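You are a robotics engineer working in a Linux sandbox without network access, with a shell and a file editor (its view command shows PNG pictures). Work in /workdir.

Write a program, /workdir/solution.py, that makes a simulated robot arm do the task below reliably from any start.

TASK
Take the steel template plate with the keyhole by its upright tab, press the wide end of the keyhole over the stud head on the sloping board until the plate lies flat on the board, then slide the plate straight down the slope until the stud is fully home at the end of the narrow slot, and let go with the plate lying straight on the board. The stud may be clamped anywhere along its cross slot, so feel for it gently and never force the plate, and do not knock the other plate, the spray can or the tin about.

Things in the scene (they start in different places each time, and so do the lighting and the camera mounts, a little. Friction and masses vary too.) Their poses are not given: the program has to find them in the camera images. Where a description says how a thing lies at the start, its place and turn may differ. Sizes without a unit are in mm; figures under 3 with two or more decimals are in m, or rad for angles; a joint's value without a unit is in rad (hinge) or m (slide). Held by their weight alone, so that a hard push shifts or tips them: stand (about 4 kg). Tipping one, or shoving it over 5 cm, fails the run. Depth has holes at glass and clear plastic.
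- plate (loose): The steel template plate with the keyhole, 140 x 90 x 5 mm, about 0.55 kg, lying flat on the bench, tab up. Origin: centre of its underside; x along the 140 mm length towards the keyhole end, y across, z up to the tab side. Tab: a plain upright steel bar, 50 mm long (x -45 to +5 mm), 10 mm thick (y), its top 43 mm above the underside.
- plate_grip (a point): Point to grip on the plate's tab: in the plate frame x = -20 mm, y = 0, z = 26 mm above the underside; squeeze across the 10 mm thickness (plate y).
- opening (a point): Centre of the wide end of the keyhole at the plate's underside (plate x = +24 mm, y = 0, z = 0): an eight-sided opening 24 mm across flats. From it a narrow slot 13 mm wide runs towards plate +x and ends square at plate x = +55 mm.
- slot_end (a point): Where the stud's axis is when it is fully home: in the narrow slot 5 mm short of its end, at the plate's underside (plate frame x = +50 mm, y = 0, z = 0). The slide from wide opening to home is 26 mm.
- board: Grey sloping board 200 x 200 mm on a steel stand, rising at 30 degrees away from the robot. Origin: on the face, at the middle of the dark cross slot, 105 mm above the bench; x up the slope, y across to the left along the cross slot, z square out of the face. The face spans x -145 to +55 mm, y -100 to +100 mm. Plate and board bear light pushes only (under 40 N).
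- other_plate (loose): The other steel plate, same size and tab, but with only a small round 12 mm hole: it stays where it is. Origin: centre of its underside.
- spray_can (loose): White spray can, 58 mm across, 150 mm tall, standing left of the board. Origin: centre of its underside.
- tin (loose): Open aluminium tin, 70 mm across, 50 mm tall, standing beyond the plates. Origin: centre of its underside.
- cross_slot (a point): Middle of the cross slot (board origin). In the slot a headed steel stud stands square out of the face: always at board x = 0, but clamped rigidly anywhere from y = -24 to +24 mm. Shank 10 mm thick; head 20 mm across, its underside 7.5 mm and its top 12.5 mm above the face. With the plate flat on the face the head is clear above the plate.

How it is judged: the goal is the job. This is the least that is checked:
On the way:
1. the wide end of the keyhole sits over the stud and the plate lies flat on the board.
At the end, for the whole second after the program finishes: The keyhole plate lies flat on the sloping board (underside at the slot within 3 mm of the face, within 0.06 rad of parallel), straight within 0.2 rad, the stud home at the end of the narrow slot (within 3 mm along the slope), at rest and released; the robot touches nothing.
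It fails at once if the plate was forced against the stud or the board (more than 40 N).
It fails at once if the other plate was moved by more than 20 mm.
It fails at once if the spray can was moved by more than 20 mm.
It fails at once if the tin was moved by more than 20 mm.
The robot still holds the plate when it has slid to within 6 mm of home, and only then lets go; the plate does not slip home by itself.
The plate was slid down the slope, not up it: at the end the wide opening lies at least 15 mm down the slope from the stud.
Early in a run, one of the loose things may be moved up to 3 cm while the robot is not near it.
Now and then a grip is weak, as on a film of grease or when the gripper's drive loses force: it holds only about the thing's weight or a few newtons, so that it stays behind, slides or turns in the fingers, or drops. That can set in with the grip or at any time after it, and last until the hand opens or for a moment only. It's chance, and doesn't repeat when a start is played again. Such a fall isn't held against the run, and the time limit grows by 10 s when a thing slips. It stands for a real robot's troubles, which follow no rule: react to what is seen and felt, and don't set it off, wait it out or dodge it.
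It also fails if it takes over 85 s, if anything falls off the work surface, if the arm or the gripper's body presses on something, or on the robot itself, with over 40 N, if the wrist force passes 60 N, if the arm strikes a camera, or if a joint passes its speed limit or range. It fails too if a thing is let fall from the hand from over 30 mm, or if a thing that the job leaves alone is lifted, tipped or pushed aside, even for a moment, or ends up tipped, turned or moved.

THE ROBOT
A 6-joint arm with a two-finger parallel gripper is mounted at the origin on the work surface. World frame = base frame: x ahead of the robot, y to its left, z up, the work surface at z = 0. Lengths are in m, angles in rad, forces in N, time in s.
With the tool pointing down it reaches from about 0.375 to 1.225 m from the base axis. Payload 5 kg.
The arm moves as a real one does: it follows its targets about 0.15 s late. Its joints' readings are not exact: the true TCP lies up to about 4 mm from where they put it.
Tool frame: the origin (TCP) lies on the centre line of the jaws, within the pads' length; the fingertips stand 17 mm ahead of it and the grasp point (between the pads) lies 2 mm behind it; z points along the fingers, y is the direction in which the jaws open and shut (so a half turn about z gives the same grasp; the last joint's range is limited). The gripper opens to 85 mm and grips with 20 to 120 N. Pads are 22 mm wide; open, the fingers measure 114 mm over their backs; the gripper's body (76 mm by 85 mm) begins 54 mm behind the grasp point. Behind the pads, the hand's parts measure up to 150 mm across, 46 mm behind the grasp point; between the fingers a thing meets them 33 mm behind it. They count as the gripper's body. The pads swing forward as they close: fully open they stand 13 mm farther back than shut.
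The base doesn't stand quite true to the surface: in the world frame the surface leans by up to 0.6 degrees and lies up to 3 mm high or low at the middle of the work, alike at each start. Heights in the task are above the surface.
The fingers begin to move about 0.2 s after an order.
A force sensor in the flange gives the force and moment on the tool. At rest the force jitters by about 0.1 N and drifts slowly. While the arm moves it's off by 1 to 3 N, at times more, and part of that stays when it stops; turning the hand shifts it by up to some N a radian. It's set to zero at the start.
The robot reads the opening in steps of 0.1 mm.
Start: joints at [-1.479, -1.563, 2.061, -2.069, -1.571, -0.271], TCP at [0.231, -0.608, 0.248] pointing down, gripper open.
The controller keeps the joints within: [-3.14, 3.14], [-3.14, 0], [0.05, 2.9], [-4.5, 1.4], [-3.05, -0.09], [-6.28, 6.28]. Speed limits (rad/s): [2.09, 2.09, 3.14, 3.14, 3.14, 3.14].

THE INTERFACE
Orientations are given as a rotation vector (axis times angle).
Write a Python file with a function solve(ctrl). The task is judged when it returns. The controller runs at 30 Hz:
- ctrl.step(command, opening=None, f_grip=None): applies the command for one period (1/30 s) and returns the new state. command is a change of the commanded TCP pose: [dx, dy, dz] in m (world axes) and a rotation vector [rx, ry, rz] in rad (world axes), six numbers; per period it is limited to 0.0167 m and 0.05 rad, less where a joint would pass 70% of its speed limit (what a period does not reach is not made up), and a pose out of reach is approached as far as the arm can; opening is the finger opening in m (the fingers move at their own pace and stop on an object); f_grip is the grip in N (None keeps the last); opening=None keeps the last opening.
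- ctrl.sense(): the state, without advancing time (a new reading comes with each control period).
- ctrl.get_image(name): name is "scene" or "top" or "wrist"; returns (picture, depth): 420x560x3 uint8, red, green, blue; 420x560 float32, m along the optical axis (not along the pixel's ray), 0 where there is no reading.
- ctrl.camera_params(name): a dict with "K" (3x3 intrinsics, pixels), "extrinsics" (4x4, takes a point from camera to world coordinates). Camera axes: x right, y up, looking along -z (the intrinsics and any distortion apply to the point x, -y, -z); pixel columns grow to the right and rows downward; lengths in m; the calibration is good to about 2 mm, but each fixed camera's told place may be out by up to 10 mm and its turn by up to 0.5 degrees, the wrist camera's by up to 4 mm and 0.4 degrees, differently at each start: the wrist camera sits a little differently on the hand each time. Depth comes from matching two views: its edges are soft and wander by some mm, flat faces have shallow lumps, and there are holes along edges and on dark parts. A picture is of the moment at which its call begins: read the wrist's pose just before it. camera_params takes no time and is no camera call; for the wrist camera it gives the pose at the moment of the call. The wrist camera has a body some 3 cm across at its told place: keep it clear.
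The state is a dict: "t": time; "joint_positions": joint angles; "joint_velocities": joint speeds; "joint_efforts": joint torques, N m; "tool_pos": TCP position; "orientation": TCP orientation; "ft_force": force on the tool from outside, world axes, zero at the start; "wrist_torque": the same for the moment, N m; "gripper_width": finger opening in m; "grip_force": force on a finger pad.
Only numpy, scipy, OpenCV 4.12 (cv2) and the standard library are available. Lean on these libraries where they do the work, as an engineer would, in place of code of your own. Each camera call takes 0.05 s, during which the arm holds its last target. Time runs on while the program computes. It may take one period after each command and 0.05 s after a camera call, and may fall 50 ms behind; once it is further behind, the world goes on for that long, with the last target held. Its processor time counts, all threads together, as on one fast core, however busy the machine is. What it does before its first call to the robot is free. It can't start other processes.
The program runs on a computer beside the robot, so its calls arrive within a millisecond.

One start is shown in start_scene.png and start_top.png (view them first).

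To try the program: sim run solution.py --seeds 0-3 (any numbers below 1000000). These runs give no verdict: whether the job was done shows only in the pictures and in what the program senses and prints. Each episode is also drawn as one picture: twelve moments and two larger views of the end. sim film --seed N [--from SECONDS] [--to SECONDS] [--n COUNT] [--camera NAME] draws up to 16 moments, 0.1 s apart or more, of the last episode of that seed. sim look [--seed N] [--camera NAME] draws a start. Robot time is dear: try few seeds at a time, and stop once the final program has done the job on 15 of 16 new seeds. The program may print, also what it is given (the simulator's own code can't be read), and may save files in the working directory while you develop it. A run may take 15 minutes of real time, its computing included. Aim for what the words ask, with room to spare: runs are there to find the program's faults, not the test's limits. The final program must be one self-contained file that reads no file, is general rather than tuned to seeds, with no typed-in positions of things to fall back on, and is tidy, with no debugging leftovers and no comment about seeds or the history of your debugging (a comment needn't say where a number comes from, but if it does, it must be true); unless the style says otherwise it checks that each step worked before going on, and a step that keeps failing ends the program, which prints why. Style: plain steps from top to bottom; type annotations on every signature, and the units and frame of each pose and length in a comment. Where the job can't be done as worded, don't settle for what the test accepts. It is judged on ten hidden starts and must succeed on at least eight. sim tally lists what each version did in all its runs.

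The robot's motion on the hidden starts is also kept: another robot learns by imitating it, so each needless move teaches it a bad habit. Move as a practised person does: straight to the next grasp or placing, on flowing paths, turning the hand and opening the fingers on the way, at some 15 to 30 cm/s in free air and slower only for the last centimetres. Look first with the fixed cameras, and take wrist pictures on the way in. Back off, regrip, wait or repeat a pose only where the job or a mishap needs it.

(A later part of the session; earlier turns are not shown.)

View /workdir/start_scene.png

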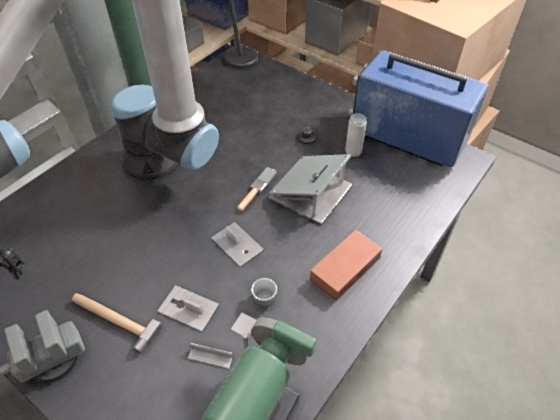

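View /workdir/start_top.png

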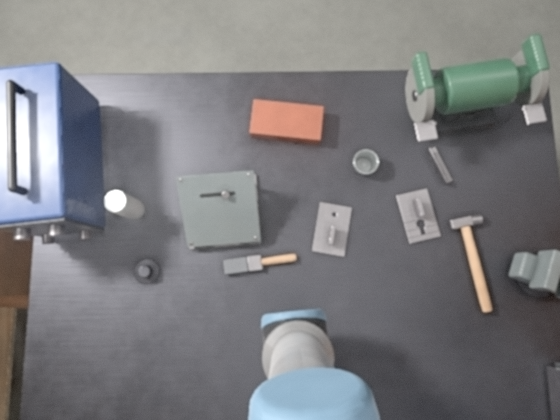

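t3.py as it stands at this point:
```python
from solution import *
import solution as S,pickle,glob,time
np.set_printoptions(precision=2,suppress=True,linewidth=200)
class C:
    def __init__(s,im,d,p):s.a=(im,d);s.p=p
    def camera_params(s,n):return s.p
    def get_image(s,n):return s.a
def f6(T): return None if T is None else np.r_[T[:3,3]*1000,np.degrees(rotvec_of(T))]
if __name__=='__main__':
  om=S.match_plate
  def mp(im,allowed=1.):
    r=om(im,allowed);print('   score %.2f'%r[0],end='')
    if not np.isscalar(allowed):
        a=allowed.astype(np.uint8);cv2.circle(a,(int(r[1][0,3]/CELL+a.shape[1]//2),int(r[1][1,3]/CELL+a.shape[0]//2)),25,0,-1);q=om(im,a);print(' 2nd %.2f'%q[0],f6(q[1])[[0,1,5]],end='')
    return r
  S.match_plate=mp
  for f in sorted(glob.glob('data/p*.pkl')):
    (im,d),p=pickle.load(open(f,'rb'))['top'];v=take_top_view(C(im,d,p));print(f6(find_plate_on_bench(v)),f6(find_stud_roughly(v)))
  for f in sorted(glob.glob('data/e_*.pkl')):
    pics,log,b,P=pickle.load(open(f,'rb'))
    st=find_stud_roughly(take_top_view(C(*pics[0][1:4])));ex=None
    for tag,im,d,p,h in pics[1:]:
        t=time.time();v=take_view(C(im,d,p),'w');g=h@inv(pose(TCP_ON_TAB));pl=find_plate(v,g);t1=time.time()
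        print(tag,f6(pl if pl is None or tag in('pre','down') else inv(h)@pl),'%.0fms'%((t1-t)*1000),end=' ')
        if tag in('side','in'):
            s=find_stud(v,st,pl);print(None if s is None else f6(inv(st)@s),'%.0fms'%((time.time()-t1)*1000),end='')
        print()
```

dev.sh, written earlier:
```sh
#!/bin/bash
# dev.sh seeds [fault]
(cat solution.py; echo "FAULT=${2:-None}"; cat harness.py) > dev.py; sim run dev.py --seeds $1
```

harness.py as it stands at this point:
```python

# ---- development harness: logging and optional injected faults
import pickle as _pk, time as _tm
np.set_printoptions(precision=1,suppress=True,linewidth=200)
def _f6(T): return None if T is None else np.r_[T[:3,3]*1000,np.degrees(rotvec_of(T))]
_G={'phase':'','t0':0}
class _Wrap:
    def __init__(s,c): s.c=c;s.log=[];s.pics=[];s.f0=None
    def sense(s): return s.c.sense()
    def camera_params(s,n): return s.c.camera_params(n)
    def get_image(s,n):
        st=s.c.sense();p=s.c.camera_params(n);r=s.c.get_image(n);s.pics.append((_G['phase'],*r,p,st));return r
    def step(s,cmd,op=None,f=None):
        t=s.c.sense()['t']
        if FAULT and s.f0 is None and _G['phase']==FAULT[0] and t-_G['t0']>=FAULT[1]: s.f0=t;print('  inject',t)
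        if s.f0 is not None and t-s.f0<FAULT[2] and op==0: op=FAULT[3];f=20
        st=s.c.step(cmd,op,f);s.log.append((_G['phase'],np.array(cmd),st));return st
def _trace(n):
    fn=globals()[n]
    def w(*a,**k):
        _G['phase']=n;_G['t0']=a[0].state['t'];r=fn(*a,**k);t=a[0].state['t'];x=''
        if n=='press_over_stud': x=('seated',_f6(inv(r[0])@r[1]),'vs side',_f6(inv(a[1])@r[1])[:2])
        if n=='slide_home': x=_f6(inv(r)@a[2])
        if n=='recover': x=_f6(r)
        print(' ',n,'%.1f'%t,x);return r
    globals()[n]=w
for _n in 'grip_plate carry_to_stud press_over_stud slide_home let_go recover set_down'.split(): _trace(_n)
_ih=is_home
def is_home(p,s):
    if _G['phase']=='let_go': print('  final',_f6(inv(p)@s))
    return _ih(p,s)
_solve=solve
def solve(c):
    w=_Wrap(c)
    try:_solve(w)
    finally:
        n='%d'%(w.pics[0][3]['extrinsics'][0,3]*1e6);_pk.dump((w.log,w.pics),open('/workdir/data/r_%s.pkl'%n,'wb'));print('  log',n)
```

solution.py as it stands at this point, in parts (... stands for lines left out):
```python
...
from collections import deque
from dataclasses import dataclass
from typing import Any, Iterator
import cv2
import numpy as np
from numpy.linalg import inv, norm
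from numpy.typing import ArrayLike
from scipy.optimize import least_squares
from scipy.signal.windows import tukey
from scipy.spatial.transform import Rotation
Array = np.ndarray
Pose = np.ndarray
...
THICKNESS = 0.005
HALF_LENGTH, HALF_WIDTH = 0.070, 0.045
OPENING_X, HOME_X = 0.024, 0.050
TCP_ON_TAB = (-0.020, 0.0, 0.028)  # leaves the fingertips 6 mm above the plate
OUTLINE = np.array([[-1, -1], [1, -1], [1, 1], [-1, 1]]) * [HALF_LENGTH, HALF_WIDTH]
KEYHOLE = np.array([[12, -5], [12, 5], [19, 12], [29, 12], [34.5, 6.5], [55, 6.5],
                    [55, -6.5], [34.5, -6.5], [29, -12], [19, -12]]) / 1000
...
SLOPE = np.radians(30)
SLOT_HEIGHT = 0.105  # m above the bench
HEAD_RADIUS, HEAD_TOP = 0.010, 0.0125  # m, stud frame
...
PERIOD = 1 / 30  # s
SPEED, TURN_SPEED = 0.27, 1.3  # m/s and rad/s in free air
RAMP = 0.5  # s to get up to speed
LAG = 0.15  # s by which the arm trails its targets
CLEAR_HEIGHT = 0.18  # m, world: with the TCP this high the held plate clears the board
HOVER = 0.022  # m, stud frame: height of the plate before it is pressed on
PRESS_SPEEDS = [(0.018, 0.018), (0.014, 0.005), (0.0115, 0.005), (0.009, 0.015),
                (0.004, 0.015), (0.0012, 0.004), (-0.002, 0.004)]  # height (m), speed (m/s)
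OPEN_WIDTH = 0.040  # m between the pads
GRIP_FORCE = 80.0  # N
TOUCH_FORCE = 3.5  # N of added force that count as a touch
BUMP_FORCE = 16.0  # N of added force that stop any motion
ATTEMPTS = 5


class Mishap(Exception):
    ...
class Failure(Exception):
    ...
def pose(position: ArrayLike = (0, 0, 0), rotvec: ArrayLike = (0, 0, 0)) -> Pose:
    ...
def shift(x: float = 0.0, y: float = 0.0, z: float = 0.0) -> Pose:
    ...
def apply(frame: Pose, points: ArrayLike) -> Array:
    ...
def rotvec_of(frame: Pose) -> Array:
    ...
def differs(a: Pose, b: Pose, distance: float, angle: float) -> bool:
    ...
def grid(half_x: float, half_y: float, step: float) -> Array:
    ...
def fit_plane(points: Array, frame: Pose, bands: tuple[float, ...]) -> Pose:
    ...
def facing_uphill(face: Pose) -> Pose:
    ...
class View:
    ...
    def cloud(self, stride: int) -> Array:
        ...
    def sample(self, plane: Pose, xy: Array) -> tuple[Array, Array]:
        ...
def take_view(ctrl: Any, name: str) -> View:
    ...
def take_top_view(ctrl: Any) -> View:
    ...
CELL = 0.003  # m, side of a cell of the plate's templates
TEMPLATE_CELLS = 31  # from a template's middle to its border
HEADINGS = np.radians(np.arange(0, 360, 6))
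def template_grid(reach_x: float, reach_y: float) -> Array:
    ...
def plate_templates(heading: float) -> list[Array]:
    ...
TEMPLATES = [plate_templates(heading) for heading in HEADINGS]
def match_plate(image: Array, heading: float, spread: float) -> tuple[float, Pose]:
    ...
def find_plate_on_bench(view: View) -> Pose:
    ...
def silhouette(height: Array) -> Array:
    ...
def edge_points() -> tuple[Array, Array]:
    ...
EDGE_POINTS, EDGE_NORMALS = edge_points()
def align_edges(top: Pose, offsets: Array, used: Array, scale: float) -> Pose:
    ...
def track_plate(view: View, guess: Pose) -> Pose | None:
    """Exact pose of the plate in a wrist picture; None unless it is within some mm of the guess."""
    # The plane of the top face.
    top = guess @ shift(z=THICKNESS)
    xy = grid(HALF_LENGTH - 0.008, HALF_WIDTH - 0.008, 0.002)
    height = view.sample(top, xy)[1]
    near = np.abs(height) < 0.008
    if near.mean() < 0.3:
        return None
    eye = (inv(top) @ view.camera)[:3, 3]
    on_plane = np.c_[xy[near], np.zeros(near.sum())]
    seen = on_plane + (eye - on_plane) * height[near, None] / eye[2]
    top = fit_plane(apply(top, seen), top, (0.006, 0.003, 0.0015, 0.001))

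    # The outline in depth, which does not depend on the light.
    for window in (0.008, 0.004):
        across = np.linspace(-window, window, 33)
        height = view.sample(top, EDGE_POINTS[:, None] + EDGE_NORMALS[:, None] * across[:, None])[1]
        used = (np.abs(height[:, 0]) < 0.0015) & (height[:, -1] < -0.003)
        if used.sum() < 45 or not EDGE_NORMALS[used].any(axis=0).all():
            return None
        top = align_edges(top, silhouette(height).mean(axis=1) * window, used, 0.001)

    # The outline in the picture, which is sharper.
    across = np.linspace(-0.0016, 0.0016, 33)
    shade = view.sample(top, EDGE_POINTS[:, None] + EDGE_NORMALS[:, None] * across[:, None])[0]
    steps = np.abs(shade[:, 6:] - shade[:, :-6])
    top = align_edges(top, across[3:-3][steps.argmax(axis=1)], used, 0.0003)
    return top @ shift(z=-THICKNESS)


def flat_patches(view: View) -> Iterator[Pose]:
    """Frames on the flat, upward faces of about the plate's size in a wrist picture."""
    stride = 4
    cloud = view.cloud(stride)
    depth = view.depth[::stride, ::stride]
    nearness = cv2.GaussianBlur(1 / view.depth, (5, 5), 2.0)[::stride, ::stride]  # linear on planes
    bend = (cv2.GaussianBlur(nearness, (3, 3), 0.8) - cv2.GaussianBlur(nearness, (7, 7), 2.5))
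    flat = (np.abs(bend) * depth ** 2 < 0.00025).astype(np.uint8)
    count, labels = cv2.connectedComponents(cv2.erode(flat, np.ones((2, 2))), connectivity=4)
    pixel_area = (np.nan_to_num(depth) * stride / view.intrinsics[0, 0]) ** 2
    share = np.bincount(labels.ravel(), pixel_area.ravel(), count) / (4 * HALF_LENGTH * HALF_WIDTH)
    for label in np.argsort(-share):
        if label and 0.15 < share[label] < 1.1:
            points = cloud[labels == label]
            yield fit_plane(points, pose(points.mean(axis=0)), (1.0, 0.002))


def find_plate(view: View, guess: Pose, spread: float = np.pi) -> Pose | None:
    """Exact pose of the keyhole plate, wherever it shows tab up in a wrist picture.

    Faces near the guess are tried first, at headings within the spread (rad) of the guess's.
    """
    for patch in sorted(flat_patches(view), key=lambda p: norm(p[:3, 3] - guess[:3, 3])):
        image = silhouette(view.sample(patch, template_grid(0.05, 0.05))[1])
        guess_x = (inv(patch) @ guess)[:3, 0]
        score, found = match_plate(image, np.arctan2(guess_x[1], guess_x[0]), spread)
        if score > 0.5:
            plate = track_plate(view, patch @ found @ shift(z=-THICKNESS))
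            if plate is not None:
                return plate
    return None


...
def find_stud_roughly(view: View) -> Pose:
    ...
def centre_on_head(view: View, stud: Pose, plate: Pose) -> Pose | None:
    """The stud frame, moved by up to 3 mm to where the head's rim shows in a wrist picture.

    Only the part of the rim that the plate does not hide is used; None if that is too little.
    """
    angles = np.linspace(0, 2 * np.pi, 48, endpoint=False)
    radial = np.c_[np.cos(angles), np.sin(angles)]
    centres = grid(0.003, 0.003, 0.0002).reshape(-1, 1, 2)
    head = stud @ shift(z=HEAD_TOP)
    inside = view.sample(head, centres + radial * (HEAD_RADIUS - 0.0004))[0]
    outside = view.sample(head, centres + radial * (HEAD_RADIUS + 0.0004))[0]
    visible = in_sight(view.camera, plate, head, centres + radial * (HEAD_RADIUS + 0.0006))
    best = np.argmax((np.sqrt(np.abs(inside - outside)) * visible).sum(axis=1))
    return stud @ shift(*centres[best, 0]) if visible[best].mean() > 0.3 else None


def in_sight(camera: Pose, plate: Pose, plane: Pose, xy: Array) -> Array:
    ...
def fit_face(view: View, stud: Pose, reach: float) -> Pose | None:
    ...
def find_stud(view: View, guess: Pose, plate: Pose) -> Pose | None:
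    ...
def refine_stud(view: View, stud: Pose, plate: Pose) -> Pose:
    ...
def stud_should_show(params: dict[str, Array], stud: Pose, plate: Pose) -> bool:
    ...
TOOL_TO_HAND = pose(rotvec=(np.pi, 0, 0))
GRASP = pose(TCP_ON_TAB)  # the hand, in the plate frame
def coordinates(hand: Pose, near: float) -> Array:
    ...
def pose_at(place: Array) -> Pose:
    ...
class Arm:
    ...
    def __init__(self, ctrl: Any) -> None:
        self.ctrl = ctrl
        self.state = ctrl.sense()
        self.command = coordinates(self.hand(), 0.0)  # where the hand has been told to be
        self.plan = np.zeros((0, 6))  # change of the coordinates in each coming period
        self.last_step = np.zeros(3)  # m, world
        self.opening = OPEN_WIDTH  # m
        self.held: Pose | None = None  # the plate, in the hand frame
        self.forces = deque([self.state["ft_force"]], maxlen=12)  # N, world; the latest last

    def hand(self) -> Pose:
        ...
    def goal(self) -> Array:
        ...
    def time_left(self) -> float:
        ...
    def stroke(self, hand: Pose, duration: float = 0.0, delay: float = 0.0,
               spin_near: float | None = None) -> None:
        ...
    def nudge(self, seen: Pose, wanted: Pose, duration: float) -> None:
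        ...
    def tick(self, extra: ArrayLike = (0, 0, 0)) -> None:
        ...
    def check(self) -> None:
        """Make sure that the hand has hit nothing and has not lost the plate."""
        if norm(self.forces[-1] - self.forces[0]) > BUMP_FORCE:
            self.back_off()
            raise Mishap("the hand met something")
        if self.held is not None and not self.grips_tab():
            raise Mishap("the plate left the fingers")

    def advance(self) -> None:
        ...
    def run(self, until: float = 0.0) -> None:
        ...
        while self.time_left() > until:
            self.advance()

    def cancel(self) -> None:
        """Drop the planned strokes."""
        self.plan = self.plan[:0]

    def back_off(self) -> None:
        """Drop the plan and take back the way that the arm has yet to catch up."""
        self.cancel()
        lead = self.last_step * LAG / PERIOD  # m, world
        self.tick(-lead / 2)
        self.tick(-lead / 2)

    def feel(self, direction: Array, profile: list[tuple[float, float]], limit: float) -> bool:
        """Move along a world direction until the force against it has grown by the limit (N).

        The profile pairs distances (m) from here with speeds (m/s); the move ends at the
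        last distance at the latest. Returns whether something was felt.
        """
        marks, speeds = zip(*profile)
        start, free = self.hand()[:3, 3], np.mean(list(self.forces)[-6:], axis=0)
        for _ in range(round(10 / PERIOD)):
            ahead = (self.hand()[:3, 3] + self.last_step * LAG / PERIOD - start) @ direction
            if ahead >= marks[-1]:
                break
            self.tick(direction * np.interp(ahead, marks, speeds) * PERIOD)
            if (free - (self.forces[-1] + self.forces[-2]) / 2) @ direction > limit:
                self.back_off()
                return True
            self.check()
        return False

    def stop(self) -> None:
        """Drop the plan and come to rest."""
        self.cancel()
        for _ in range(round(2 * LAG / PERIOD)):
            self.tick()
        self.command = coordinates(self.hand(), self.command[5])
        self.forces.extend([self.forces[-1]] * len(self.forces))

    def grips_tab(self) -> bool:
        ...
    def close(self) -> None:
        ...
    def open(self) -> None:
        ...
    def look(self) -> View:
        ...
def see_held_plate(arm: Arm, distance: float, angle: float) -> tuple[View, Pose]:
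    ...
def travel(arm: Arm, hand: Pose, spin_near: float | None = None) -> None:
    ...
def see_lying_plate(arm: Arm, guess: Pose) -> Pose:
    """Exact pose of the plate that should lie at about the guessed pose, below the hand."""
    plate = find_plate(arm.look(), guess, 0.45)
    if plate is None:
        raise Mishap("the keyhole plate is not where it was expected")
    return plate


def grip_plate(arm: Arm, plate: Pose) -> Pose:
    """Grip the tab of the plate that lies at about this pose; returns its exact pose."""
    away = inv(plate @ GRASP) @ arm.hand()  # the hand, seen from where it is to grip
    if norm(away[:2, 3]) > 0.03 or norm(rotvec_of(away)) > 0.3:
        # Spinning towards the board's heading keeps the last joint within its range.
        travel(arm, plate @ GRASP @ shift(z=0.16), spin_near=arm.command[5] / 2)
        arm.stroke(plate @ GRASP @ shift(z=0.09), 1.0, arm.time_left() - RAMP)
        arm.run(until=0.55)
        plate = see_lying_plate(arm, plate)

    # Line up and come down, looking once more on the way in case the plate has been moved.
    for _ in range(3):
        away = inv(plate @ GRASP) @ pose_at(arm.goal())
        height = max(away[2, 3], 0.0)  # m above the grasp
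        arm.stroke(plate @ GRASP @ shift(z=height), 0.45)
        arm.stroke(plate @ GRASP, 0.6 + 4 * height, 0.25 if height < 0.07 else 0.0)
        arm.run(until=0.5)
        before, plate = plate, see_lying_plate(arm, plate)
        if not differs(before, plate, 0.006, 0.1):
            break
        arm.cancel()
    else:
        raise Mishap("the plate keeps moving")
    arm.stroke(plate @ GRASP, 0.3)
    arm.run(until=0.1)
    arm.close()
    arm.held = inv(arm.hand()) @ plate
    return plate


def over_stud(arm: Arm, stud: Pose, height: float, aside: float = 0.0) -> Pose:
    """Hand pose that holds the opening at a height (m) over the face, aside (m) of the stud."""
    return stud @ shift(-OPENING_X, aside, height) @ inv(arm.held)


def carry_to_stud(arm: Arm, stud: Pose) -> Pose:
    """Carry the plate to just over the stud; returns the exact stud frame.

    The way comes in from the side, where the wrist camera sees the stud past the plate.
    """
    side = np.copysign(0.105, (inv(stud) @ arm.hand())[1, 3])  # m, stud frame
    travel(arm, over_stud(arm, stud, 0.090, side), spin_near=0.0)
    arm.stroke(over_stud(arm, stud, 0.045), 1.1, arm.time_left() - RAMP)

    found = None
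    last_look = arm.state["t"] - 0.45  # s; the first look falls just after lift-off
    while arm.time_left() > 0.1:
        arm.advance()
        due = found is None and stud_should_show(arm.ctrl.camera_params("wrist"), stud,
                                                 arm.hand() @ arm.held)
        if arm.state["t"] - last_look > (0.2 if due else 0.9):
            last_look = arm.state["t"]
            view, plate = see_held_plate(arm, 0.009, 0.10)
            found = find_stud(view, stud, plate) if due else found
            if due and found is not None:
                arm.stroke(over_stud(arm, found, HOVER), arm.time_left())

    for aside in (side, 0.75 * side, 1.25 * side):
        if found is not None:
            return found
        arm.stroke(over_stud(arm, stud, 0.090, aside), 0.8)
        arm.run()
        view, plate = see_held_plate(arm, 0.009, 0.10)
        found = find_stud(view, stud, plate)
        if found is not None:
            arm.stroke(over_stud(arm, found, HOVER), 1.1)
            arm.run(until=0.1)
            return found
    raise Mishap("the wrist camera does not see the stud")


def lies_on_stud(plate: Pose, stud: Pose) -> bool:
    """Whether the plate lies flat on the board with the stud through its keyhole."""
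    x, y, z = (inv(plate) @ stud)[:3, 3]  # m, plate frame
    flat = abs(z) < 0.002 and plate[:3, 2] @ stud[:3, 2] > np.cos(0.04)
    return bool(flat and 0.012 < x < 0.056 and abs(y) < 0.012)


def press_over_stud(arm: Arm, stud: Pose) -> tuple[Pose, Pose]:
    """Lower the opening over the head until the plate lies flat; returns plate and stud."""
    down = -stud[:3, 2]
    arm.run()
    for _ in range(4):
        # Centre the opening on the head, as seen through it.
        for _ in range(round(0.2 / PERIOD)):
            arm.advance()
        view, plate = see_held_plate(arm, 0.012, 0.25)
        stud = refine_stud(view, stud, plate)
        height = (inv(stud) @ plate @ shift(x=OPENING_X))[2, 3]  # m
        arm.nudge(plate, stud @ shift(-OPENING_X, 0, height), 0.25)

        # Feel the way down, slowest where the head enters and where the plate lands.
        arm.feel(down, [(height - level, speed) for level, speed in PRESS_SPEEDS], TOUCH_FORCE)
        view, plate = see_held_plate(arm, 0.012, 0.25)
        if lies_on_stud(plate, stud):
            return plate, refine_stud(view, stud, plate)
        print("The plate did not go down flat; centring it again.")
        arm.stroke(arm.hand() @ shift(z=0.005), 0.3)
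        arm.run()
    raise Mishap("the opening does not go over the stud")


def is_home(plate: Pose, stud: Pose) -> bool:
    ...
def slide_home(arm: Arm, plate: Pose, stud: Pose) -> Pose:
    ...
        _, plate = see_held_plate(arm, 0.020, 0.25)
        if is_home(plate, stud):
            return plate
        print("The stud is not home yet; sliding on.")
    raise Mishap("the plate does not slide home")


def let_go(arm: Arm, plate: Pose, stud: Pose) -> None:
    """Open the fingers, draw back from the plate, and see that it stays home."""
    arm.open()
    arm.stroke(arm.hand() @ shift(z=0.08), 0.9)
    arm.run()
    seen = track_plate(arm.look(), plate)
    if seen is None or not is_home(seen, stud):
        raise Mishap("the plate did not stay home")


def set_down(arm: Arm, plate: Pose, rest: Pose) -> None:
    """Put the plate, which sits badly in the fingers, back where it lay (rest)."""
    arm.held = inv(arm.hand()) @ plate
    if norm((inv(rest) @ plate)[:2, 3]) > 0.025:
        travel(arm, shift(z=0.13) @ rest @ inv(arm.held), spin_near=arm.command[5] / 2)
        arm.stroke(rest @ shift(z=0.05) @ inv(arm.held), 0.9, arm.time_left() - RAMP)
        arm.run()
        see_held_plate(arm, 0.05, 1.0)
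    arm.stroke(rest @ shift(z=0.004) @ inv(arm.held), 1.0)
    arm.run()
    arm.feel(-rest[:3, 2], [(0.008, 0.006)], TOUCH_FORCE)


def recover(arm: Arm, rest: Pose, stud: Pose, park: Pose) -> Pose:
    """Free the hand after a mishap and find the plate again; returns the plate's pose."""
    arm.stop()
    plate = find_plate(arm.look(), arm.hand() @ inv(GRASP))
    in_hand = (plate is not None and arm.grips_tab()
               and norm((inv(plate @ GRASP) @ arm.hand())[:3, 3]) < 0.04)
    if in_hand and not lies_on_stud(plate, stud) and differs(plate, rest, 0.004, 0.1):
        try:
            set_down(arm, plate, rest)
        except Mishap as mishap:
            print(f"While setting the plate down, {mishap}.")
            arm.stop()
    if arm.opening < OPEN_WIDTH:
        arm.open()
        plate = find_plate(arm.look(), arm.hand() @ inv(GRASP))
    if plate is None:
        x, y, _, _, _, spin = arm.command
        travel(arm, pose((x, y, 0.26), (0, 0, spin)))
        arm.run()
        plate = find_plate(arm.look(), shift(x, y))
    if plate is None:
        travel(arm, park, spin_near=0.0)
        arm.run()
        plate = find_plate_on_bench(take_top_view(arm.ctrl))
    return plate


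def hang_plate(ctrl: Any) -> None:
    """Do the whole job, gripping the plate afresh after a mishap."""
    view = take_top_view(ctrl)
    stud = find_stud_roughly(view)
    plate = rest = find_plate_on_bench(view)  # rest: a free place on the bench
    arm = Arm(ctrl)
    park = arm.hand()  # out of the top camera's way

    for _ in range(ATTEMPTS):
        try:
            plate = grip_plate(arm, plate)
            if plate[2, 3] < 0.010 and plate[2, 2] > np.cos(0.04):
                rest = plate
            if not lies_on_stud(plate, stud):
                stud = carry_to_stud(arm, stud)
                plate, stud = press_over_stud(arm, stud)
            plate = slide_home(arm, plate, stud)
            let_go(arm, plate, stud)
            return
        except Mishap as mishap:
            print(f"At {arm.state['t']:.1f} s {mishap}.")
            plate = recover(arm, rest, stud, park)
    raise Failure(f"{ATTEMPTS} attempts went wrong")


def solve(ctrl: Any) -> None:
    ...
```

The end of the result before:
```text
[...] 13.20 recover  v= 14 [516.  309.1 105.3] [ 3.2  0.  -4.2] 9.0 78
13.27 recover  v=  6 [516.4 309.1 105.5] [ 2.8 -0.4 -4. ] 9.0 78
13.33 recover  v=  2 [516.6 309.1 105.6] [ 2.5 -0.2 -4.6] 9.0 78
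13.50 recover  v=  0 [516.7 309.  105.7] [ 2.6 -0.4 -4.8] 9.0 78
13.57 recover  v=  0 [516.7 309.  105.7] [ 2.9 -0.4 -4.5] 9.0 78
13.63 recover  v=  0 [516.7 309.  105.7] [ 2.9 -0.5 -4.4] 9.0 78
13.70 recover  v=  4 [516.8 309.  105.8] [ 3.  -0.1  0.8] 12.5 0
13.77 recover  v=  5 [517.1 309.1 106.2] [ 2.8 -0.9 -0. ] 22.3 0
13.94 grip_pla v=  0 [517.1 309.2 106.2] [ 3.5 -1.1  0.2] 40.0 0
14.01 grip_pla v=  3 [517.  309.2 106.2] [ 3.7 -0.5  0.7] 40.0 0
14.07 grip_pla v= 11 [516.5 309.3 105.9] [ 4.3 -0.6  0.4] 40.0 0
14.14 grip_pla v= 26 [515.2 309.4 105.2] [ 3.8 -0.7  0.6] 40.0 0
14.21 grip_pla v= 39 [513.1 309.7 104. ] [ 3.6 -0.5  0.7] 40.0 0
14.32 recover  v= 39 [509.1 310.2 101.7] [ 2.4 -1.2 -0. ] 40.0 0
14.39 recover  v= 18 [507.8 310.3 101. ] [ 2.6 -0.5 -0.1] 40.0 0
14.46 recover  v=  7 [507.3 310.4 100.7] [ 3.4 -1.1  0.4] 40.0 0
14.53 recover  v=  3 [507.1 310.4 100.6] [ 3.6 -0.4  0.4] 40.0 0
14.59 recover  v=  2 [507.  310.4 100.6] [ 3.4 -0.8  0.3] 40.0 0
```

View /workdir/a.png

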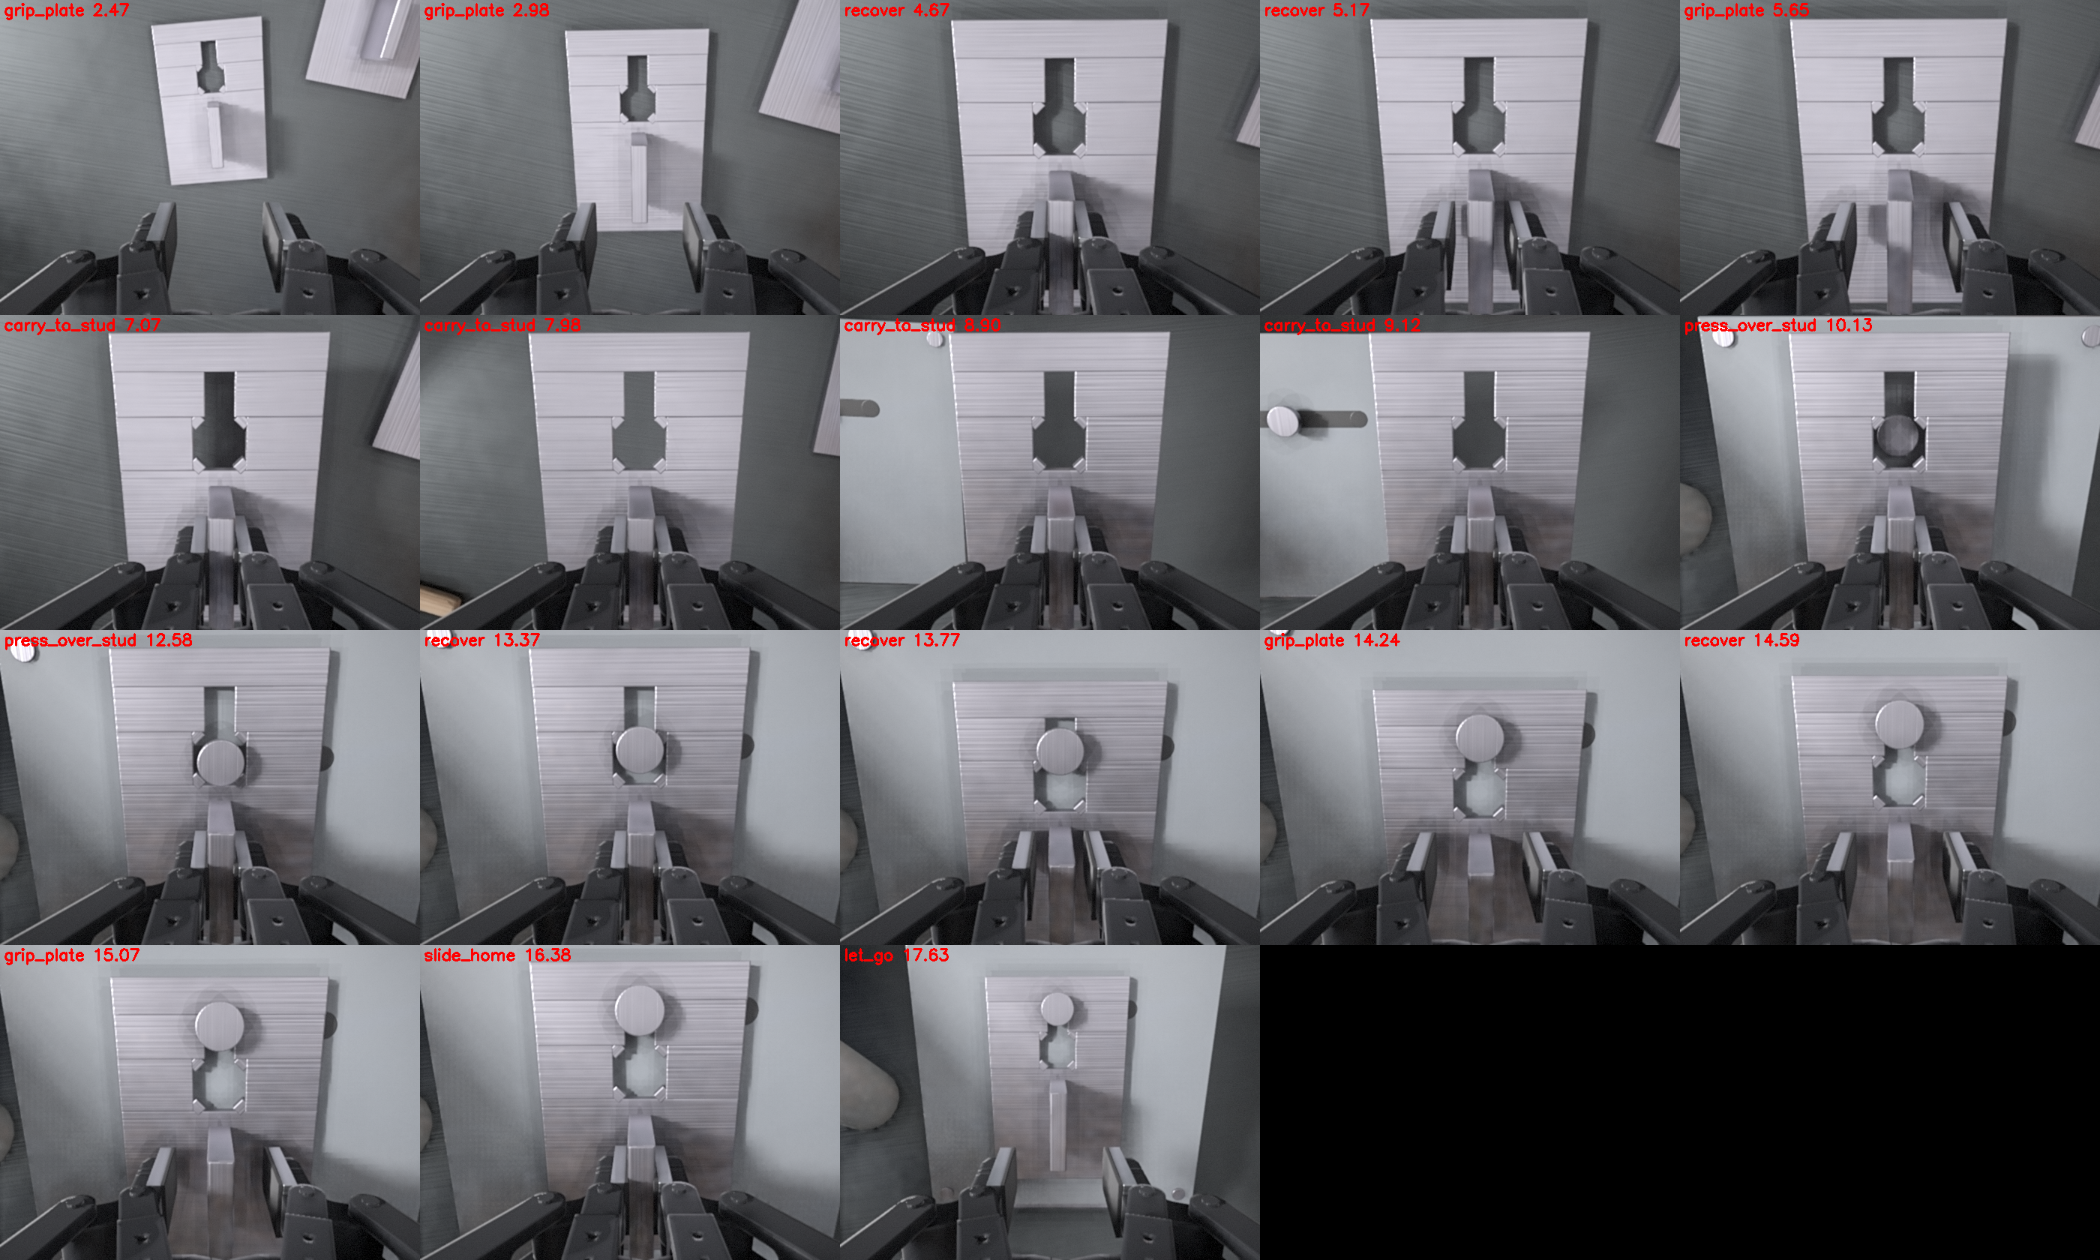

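```bash
cd /workdir; cat > ed.py <<'E'
s=open('solution.py').read()
def rep(a,b):
    global s
    assert s.count(a)==1,(s.count(a),a); s=s.replace(a,b)
def between(a,b,new):
    global s
    i=s.index(a);j=s.index(b,i);s=s[:i]+new+s[j:]
def save(): open('solution.py','w').write(s)
E
python3 - <<'E'
from ed import *
rep("maxlen=12)","maxlen=30)")
rep('''        if norm(self.forces[-1] - self.forces[0]) > BUMP_FORCE:
            self.back_off()
''','''        if norm(self.forces[-1] - np.median(self.forces, axis=0)) > BUMP_FORCE:
            self.back_off(self.command[:3] - self.state["tool_pos"])
''')
between("    def back_off","    def feel",'''    def back_off(self, lead: Array) -> None:
        """Drop the plan and take back the lead (m, world) that the command has on the arm."""
        self.cancel()
        periods = int(norm(lead) / 0.015) + 1
        for _ in range(periods):
            self.tick(-lead / periods)

''')
rep('''np.mean(list(self.forces)[-6:], axis=0)''','''np.median(list(self.forces)[-11:], axis=0)''')
rep('''            ahead = (self.hand()[:3, 3] + self.last_step * LAG / PERIOD - start) @ direction
''','''            lead = self.last_step * LAG / PERIOD  # m, world
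            ahead = (self.hand()[:3, 3] + lead - start) @ direction  # m
''')
rep("                self.back_off()\n","                self.back_off(lead)\n")
rep("        self.forces.extend([self.forces[-1]] * len(self.forces))\n","")
between("HOVER =","OPEN_WIDTH =",'''HOVER = 0.026  # m, stud frame: height of the plate at the end of the carry
PRESS_SPEEDS = [(0.018, 0.018), (0.0135, 0.005), (0.012, 0.005), (0.010, 0.013),
                (0.003, 0.013), (0.0007, 0.003), (-0.002, 0.003)]  # height (m), speed (m/s)
''')
rep('''    arm.run()
    for _ in range(4):
        # Centre the opening on the head, as seen through it.
        for _ in range(round(0.2 / PERIOD)):
            arm.advance()
''','''    arm.stroke(pose_at(arm.goal()) @ shift(z=-0.006), 0.6)
    arm.run(until=0.2)
    for _ in range(4):
        # Centre the opening on the head, as seen through it.
''')
rep("shift(z=0.005), 0.3)","shift(z=0.005), 0.4)")
rep('''    if norm(away[:2, 3]) > 0.03 or norm(rotvec_of(away)) > 0.3:
''','''    tab_in_the_way = away[2, 3] < 0.04 and abs(away[1, 3]) > 0.012
    if tab_in_the_way or norm(away[:2, 3]) > 0.04 or norm(rotvec_of(away)) > 0.3:
''')
rep("shift(z=0.13) @ rest","shift(z=CLEAR_HEIGHT) @ rest")
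rep('''def let_go(''','''def draw_back_up(arm: Arm, plate: Pose, stud: Pose) -> Pose:
    """Draw a plate that slid home by itself back up to the opening; returns its pose."""
    along, _, gap = (inv(plate) @ stud)[:3, 3]  # m, plate frame
    arm.nudge(plate, stud @ shift(-along, 0, 0.001 - gap), 0.4)
    arm.run()
    arm.stroke(pose_at(arm.goal()) @ shift(x=along - OPENING_X), 1.0)
    arm.run()
    _, plate = see_held_plate(arm, 0.012, 0.25)
    return plate


def let_go(''')
between("def recover","    if plate is None:\n        x, y",'''def nearly_home(plate: Pose, stud: Pose) -> bool:
    """Whether the plate lies on the stud with less than a third of the slide left."""
    return bool(lies_on_stud(plate, stud) and (inv(plate) @ stud)[0, 3] > HOME_X - 0.008)


def recover(arm: Arm, rest: Pose, stud: Pose, park: Pose) -> Pose:
    """Find the plate again after a mishap; returns its pose.

    The hand lets go, except where the plate would then slide home by itself.
    """
    if not arm.grips_tab():
        arm.opening, arm.held = OPEN_WIDTH, None
    arm.stop()
    plate = find_plate(arm.look(), arm.hand() @ inv(GRASP))
    if arm.opening < OPEN_WIDTH:
        if plate is not None and not differs(plate @ GRASP, arm.hand(), 0.04, np.pi):
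            arm.held = inv(arm.hand()) @ plate
            if lies_on_stud(plate, stud) and not nearly_home(plate, stud):
                return plate
            if not lies_on_stud(plate, stud) and differs(plate, rest, 0.004, 0.1):
                set_down(arm, rest)
        arm.open()
        plate = find_plate(arm.look(), arm.hand() @ inv(GRASP))
''')
between("def set_down","def nearly_home",'''def set_down(arm: Arm, rest: Pose) -> None:
    """Put the plate, which sits badly in the fingers, back where it lay (rest)."""
    try:
        if norm((inv(rest) @ arm.hand() @ arm.held)[:2, 3]) > 0.025:
            above = shift(z=CLEAR_HEIGHT) @ rest @ inv(arm.held)
            travel(arm, above, spin_near=arm.command[5] / 2)
            arm.stroke(rest @ shift(z=0.05) @ inv(arm.held), 0.9, arm.time_left() - RAMP)
            arm.run()
            see_held_plate(arm, 0.05, 1.0)
        arm.stroke(rest @ shift(z=0.003) @ inv(arm.held), 1.0)
        arm.run()
        arm.feel(-rest[:3, 2], [(0.008, 0.006)], TOUCH_FORCE)
    except Mishap as mishap:
        print(f"While the plate was being set down, {mishap}.")
        arm.stop()


''')
rep('''            plate = grip_plate(arm, plate)
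''','''            if arm.held is None:
                plate = grip_plate(arm, plate)
''')
rep('''            if not lies_on_stud(plate, stud):
                stud = carry''','''            if nearly_home(plate, stud):
                plate = draw_back_up(arm, plate, stud)
            elif not lies_on_stud(plate, stud):
                stud = carry''')
rep("if score > 0.5:","if score > 0.35:")
rep("grid(0.003, 0.003, 0.0002)","grid(0.004, 0.004, 0.0002)");rep("moved by up to 3 mm","moved by up to 4 mm")
save()
E
sed -i 's/recover set_down/recover set_down draw_back_up/' harness.py
cat > t6.py <<'E'
from t3 import *
import sys
F=pose(rotvec=(np.pi,0,0));rng=np.random.default_rng(0)
om=S.match_plate;sc=[]
def mp(*a):
    r=om(*a);sc.append(round(r[0],2));return r
S.match_plate=mp
tiles=[]
for f in sorted(glob.glob('data/r_*.pkl')):
    log,pics=pickle.load(open(f,'rb'));st=find_stud_roughly(take_top_view(C(*pics[0][1:4])));side=None;sc.clear();out=[];n=0
    for ph,im,d,p,s in pics[1:]:
        v=take_view(C(im,d,p),'');h=pose(s['tool_pos'],s['orientation'])@F;pl=find_plate(v,h@inv(GRASP))
        if pl is None: sc.append(ph);continue
        if ph=='carry_to_stud':
            q=find_stud(v,st,pl)
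            if q is not None: side=q;sv=(v,im)
        if ph=='press_over_stud' and side is not None:
            t=time.time();r=refine_stud(v,side,pl);t=time.time()-t
            e=[norm((inv(r)@refine_stud(v,r@shift(*rng.uniform(-.0035,.0035,2)),pl))[:2,3])*1000 for _ in range(10)]
            out.append((f6(inv(side)@r)[:5],round(max(e),1),int(t*1000)))
            if n==0:
              for (vv,ii),fr in ((sv,side),((v,im),r)):
                vv=View(ii.mean(2).astype(np.float32),vv.depth,vv.intrinsics,vv.camera);g=vv.sample(fr@shift(z=HEAD_TOP),grid(.018,.018,.00015))[0].astype(np.uint8);g=cv2.cvtColor(g,8);cv2.ellipse(g,(120,120),(67,67),0,0,360,(0,0,255),1);tiles.append(g)
            n+=1
    print(f[7:13],out,'\n      ',sc)
while len(tiles)%8:tiles.append(tiles[0]*0)
cv2.imwrite('a.png',np.vstack([np.hstack(tiles[i:i+8]) for i in range(0,len(tiles),8)]))
E
OMP_NUM_THREADS=1 python3 t6.py
```

View /workdir/a.png

```text
326172 [(array([ 1.  ,  0.2 ,  0.35, -0.09,  0.02]), np.float64(0.2), 12), (array([ 1.4 ,  0.4 ,  0.23, -0.08,  0.03]), np.float64(0.2), 12)] 
       [1.22, 1.05, 1.05, 1.14, 1.11, 1.14, 0.75, 1.04, 0.98]
330320 [(array([-0.  ,  0.4 , -0.2 ,  0.06, -0.01]), np.float64(0.2), 9), (array([ 0.4 ,  0.4 , -0.47,  0.06,  0.01]), np.float64(0.2), 10)] 
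       [1.3, 1.2, 0.95, 1.01, 1.19, 0.97, 1.12, 1.04, 0.79, 0.97, 0.86]
332190 [(array([ 0.8 , -0.2 ,  0.08,  0.01,  0.02]), np.float64(0.1), 9), (array([ 1.  , -0.2 ,  0.06, -0.01,  0.02]), np.float64(0.1), 9)] 
       [1.32, 1.17, 0.06, 1.12, 1.05, 1.0, 1.1, 1.12, 1.13, 1.11, 1.07, 0.79, 0.8, 0.81, 0.08, 'grip_plate', 0.99, 1.03, 1.05, 1.05]
342389 [(array([ 0.6 ,  1.8 ,  0.58,  0.03, -0.16]), np.float64(0.2), 8), (array([ 1.2 ,  2.  ,  0.54,  0.05, -0.14]), np.float64(0.2), 9)] 
       [0.41, 1.41, 1.22, 1.04, 1.07, 1.11, 1.1, 1.08, 1.11, 0.78, 1.05, 1.05]
345215 [(array([-0.6 , -0.2 ,  0.35,  0.02,  0.04]), np.float64(0.3), 8), (array([0.  , 0.  , 0.08, 0.  , 0.04]), np.float64(0.2), 9)] 
       [1.23, 1.15, 1.05, 1.15, 1.11, 1.12, 1.1, 1.06, 0.06, 0.74, 1.05, 0.96]
352847 [(array([ 0.4 , -0.  , -0.67, -0.  , -0.  ]), np.float64(0.2), 8), (array([ 0.6 , -0.  , -0.84, -0.01, -0.  ]), np.float64(0.1), 9)] 
       [1.14, 1.21, 1.15, 1.04, 1.19, 1.19, 1.11, 1.06, 1.14, 1.09, 1.08, 0.77, 0.99, 1.03]
357779 [(array([ 0.  ,  0.2 , -0.35, -0.01,  0.03]), np.float64(0.2), 9), (array([ 0.2 ,  0.4 , -0.44,  0.01,  0.02]), np.float64(0.2), 9)] 
       [1.19, 1.18, 1.08, 1.14, 1.12, 1.05, 1.19, 0.79, 0.78, 0.85, 0.99, 1.06, 1.02, 1.02]
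367765 [(array([ 0.6 ,  0.  , -0.12,  0.08, -0.02]), np.float64(0.1), 9), (array([ 0.8 ,  0.  , -0.24,  0.05, -0.02]), np.float64(0.1), 10)] 
       [1.16, 1.2, 1.1, 0.93, 1.19, 1.11, 1.0, 0.79, 1.01, 0.99]
```

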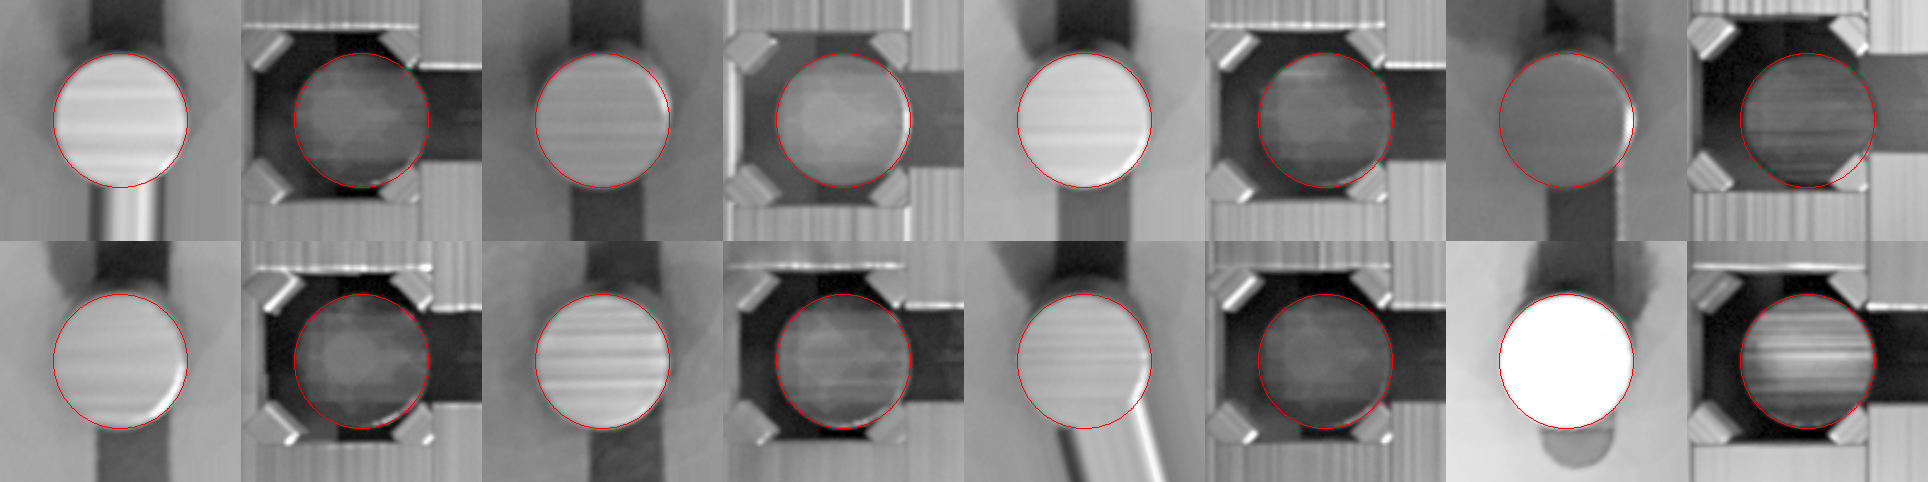

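```bash
cd /workdir; python3 - <<'E'
from ed import *
rep("if score > 0.35:","if score > 0.5:")
rep('''def flat_patches(view: View) -> Iterator[Pose]:
    """Frames on the flat, upward faces of about the plate's size in a wrist picture."""''','''def flat_patches(view: View, trim: int) -> Iterator[Pose]:
    """Frames on the flat faces of about the plate's size in a wrist picture.

    The trim (cells) is the widest gap in an edge that still parts two faces.
    """''')
rep("cv2.erode(flat, np.ones((2, 2))), connectivity=4)","flat, connectivity=4)")
rep("    flat = (np.abs(bend) * depth ** 2 < 0.00025).astype(np.uint8)\n","    flat = (np.abs(bend) * depth ** 2 < 0.00025).astype(np.uint8)\n    flat = cv2.erode(flat, np.ones((trim + 1, trim + 1)))\n")
rep("bend = (cv2.GaussianBlur(nearness, (3, 3), 0.8) - cv2.GaussianBlur(nearness, (7, 7), 2.5))","bend = cv2.GaussianBlur(nearness, (3, 3), 0.8) - cv2.GaussianBlur(nearness, (7, 7), 2.5)")
between("    for patch in sorted(flat","    return None\n\n\n# -----",'''    for trim in (2, 1, 4):
        for patch in sorted(flat_patches(view, trim), key=lambda p: norm((p - guess)[:3, 3])):
            image = silhouette(view.sample(patch, template_grid(0.05, 0.05))[1])
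            guess_x = (inv(patch) @ guess)[:3, 0]
            score, found = match_plate(image, np.arctan2(guess_x[1], guess_x[0]), spread)
            if score > 0.5:
                plate = track_plate(view, patch @ found @ shift(z=-THICKNESS))
                if plate is not None:
                    return plate
''')
save()
E
cat > t7.py <<'E'
from t3 import *
F=pose(rotvec=(np.pi,0,0));fp=S.flat_patches
data=[(ph,take_view(C(im,d,p),''),pose(s['tool_pos'],s['orientation'])@F) for f in sorted(glob.glob('data/r_*.pkl')) for ph,im,d,p,s in pickle.load(open(f,'rb'))[1][1:]]
for tr in (1,2,3,4):
    S.flat_patches=lambda v,t: fp(v,tr) if t==2 else []
    print(tr,len(data),[(i,ph) for i,(ph,v,h) in enumerate(data) if find_plate(v,h@inv(GRASP),.7) is None])
E
OMP_NUM_THREADS=1 python3 t7.py
./dev.sh 8-9 "('carry_to_stud',1.4,0.4,0.02)" | grep -v drawn
./dev.sh 10-11 "('press_over_stud',0.6,0.4,0.02)" | grep -v drawn
./dev.sh 12 "('slide_home',0.3,0.5,0.02)" | grep -v drawn
./dev.sh 13-14 "('carry_to_stud',1.2,0.2,0.0102)" | grep -v drawn
```

```text
1 98 [(33, 'grip_plate')]
2 98 [(0, 'grip_plate'), (9, 'grip_plate'), (20, 'grip_plate'), (33, 'grip_plate'), (34, 'recover'), (35, 'grip_plate'), (38, 'grip_plate'), (48, 'let_go'), (49, 'grip_plate'), (60, 'grip_plate'), (74, 'grip_plate'), (84, 'grip_plate'), (85, 'grip_plate'), (88, 'grip_plate')]
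3 98 [(0, 'grip_plate'), (1, 'grip_plate'), (8, 'let_go'), (9, 'grip_plate'), (10, 'grip_plate'), (19, 'let_go'), (20, 'grip_plate'), (21, 'grip_plate'), (33, 'grip_plate'), (34, 'recover'), (35, 'grip_plate'), (37, 'let_go'), (38, 'grip_plate'), (39, 'grip_plate'), (47, 'slide_home'), (48, 'let_go'), (49, 'grip_plate'), (50, 'grip_plate'), (59, 'let_go'), (60, 'grip_plate'), (65, 'recover'), (73, 'let_go'), (74, 'grip_plate'), (75, 'grip_plate'), (84, 'grip_plate'), (85, 'grip_plate'), (87, 'let_go'), (88, 'grip_plate'), (89, 'grip_plate'), (97, 'let_go')]
4 98 [(0, 'grip_plate'), (1, 'grip_plate'), (3, 'carry_to_stud'), (7, 'slide_home'), (8, 'let_go'), (9, 'grip_plate'), (10, 'grip_plate'), (15, 'carry_to_stud'), (18, 'slide_home'), (19, 'let_go'), (20, 'grip_plate'), (21, 'grip_plate'), (26, 'carry_to_stud'), (27, 'carry_to_stud'), (28, 'carry_to_stud'), (33, 'grip_plate'), (34, 'recover'), (35, 'grip_plate'), (36, 'slide_home'), (37, 'let_go'), (38, 'grip_plate'), (39, 'grip_plate'), (41, 'carry_to_stud'), (47, 'slide_home'), (48, 'let_go'), (49, 'grip_plate'), (50, 'grip_plate'), (54, 'carry_to_stud'), (55, 'carry_to_stud'), (58, 'slide_home'), (59, 'let_go'), (60, 'grip_plate'), (61, 'grip_plate'), (62, 'grip_plate'), (64, 'recover'), (65, 'recover'), (66, 'grip_plate'), (68, 'carry_to_stud'), (69, 'carry_to_stud'), (72, 'slide_home'), (73, 'let_go'), (74, 'grip_plate'), (75, 'grip_plate'), (79, 'carry_to_stud'), (84, 'grip_plate'), (85, 'grip_plate'), (86, 'slide_home'), (87, 'let_go'), (88, 'grip_plate'), (89, 'grip_plate'), (96, 'slide_home'), (97, 'let_go')]
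seed 8: ran (28.17 s, 0.97 s of it while the program computed)
  peaks (forces smoothed over 0.04 s; joint_speed as a share of its limit): {'wrist_N': 12.57, 'joint_speed': 0.59}
  printed:
      grip_plate 4.2 
      inject 5.6833
    At 6.0 s the plate left the fingers.
      recover 11.0 [351.  75.   0.   0.   0.   6.]
      grip_plate 15.7 
    At 16.2 s the plate slipped in the fingers.
      recover 17.0 [348.5  80.    2.6   0.1  -0.1   9.3]
      grip_plate 18.6 
      carry_to_stud 21.1 
      press_over_stud 23.8 ('seated', array([24. , -0.1,  0.1, -0.1, -0.1,  0.1]), 'vs side', array([-1.4,  0.6]))
      slide_home 25.6 [50.8  0.  -0.4 -0.   0.2 -0. ]
      final [50.5  0.3  0.2 -0.  -0.  -0.1]
      let_go 26.8 
    The plate lies home on the stud.
      log 364264
seed 9: ran (42.38 s, 4.65 s of it while the program computed)
  peaks (forces smoothed over 0.04 s; joint_speed as a share of its limit): {'wrist_N': 7.76, 'joint_speed': 0.42}
  printed:
      grip_plate 4.9 
      inject 6.35
    At 6.6 s the plate left the fingers.
      recover 11.1 [ 531. -141.    0.    0.    0.   78.]
    At 13.8 s the keyhole plate is not where it was expected.
      recover 18.4 [ 531. -141.    0.    0.    0.   78.]
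    At 21.1 s the keyhole plate is not where it was expected.
      recover 25.7 [ 531. -141.    0.    0.    0.   78.]
    At 28.4 s the keyhole plate is not where it was expected.
      recover 33.2 [ 531. -141.    0.    0.    0.   78.]
    At 35.9 s the keyhole plate is not where it was expected.
      recover 40.8 [ 531. -141.    0.    0.    0.   78.]
    Stopped: 5 attempts went wrong.
      log 345267
2 run
seed 10: ran (14.99 s, 0.84 s of it while the program computed)
  peaks (forces smoothed over 0.04 s; joint_speed as a share of its limit): {'wrist_N': 9.12, 'joint_speed': 0.67}
  printed:
      grip_plate 4.3 
      carry_to_stud 6.8 
      inject 7.3917
    At 7.7 s the plate slipped in the fingers.
    Stopped: the top camera does not see the keyhole plate lying tab up.
      log 369461
seed 11: ran (21.27 s, 1.93 s of it while the program computed)
  peaks (forces smoothed over 0.04 s; joint_speed as a share of its limit): {'wrist_N': 8.0, 'joint_speed': 0.67}
  printed:
    At 2.9 s the keyhole plate is not where it was expected.
      recover 3.3 [484.9 -78.3  -0.7  -0.4  -1.  157.1]
      grip_plate 5.1 
    At 5.5 s the plate slipped in the fingers.
      recover 6.4 [484.9 -77.1  -0.5  -0.4  -1.1 157.1]
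      grip_plate 8.0 
      carry_to_stud 12.5 
      inject 13.1167
    At 13.4 s the plate slipped in the fingers.
    Stopped: the top camera does not see the keyhole plate lying tab up.
      log 337127
2 run
seed 12: ran (21.42 s, 0.45 s of it while the program computed)
  peaks (forces smoothed over 0.04 s; joint_speed as a share of its limit): {'wrist_N': 12.23, 'joint_speed': 0.39}
  printed:
      grip_plate 4.0 
    At 4.4 s the plate slipped in the fingers.
      recover 5.2 [ 618.7 -256.8    3.4    0.5   -0.1   -8.1]
      grip_plate 6.9 
      carry_to_stud 10.5 
      press_over_stud 13.3 ('seated', array([24. , -0. ,  0.1,  0. , -0.1, -0.1]), 'vs side', array([-0.2,  0. ]))
      inject 13.575
    At 13.8 s the plate left the fingers.
      recover 14.1 [471.4 304.   86.1  -1.5 -30.1  -5.8]
      grip_plate 15.7 
      draw_back_up 17.1 
      slide_home 18.8 [51.1  0.  -0.7 -0.   0.1  0. ]
      final [50.8 -0.3  0.1  0.  -0.1  0. ]
      let_go 20.1 
    The plate lies home on the stud.
      log 349904
1 run
seed 13: ran (13.02 s, 0.96 s of it while the program computed)
  peaks (forces smoothed over 0.04 s; joint_speed as a share of its limit): {'wrist_N': 10.52, 'joint_speed': 0.56}
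  printed:
      grip_plate 4.4 
      inject 5.6417
    At 6.1 s the plate slipped in the fingers.
    Stopped: the top camera does not see the keyhole plate lying tab up.
      log 366585
seed 14: ran (24.62 s, 0.97 s of it while the program computed)
  peaks (forces smoothed over 0.04 s; joint_speed as a share of its limit): {'wrist_N': 12.42, 'joint_speed': 0.53}
  printed:
      grip_plate 4.4 
      inject 5.6167
    At 6.1 s the plate left the fingers.
      recover 10.8 [468. -42.   0.   0.   0.  60.]
      grip_plate 15.1 
      carry_to_stud 17.6 
      press_over_stud 20.3 ('seated', array([24. , -0.1,  0.1, -0. , -0. , -0.2]), 'vs side', array([-0.4,  0.6]))
      slide_home 22.0 [51.2 -0.1 -0.2 -0.   0.1 -0. ]
      final [50.7 -0.2 -0.1 -0.  -0.  -0.1]
      let_go 23.3 
    The plate lies home on the stud.
      log 362966
2 run
```

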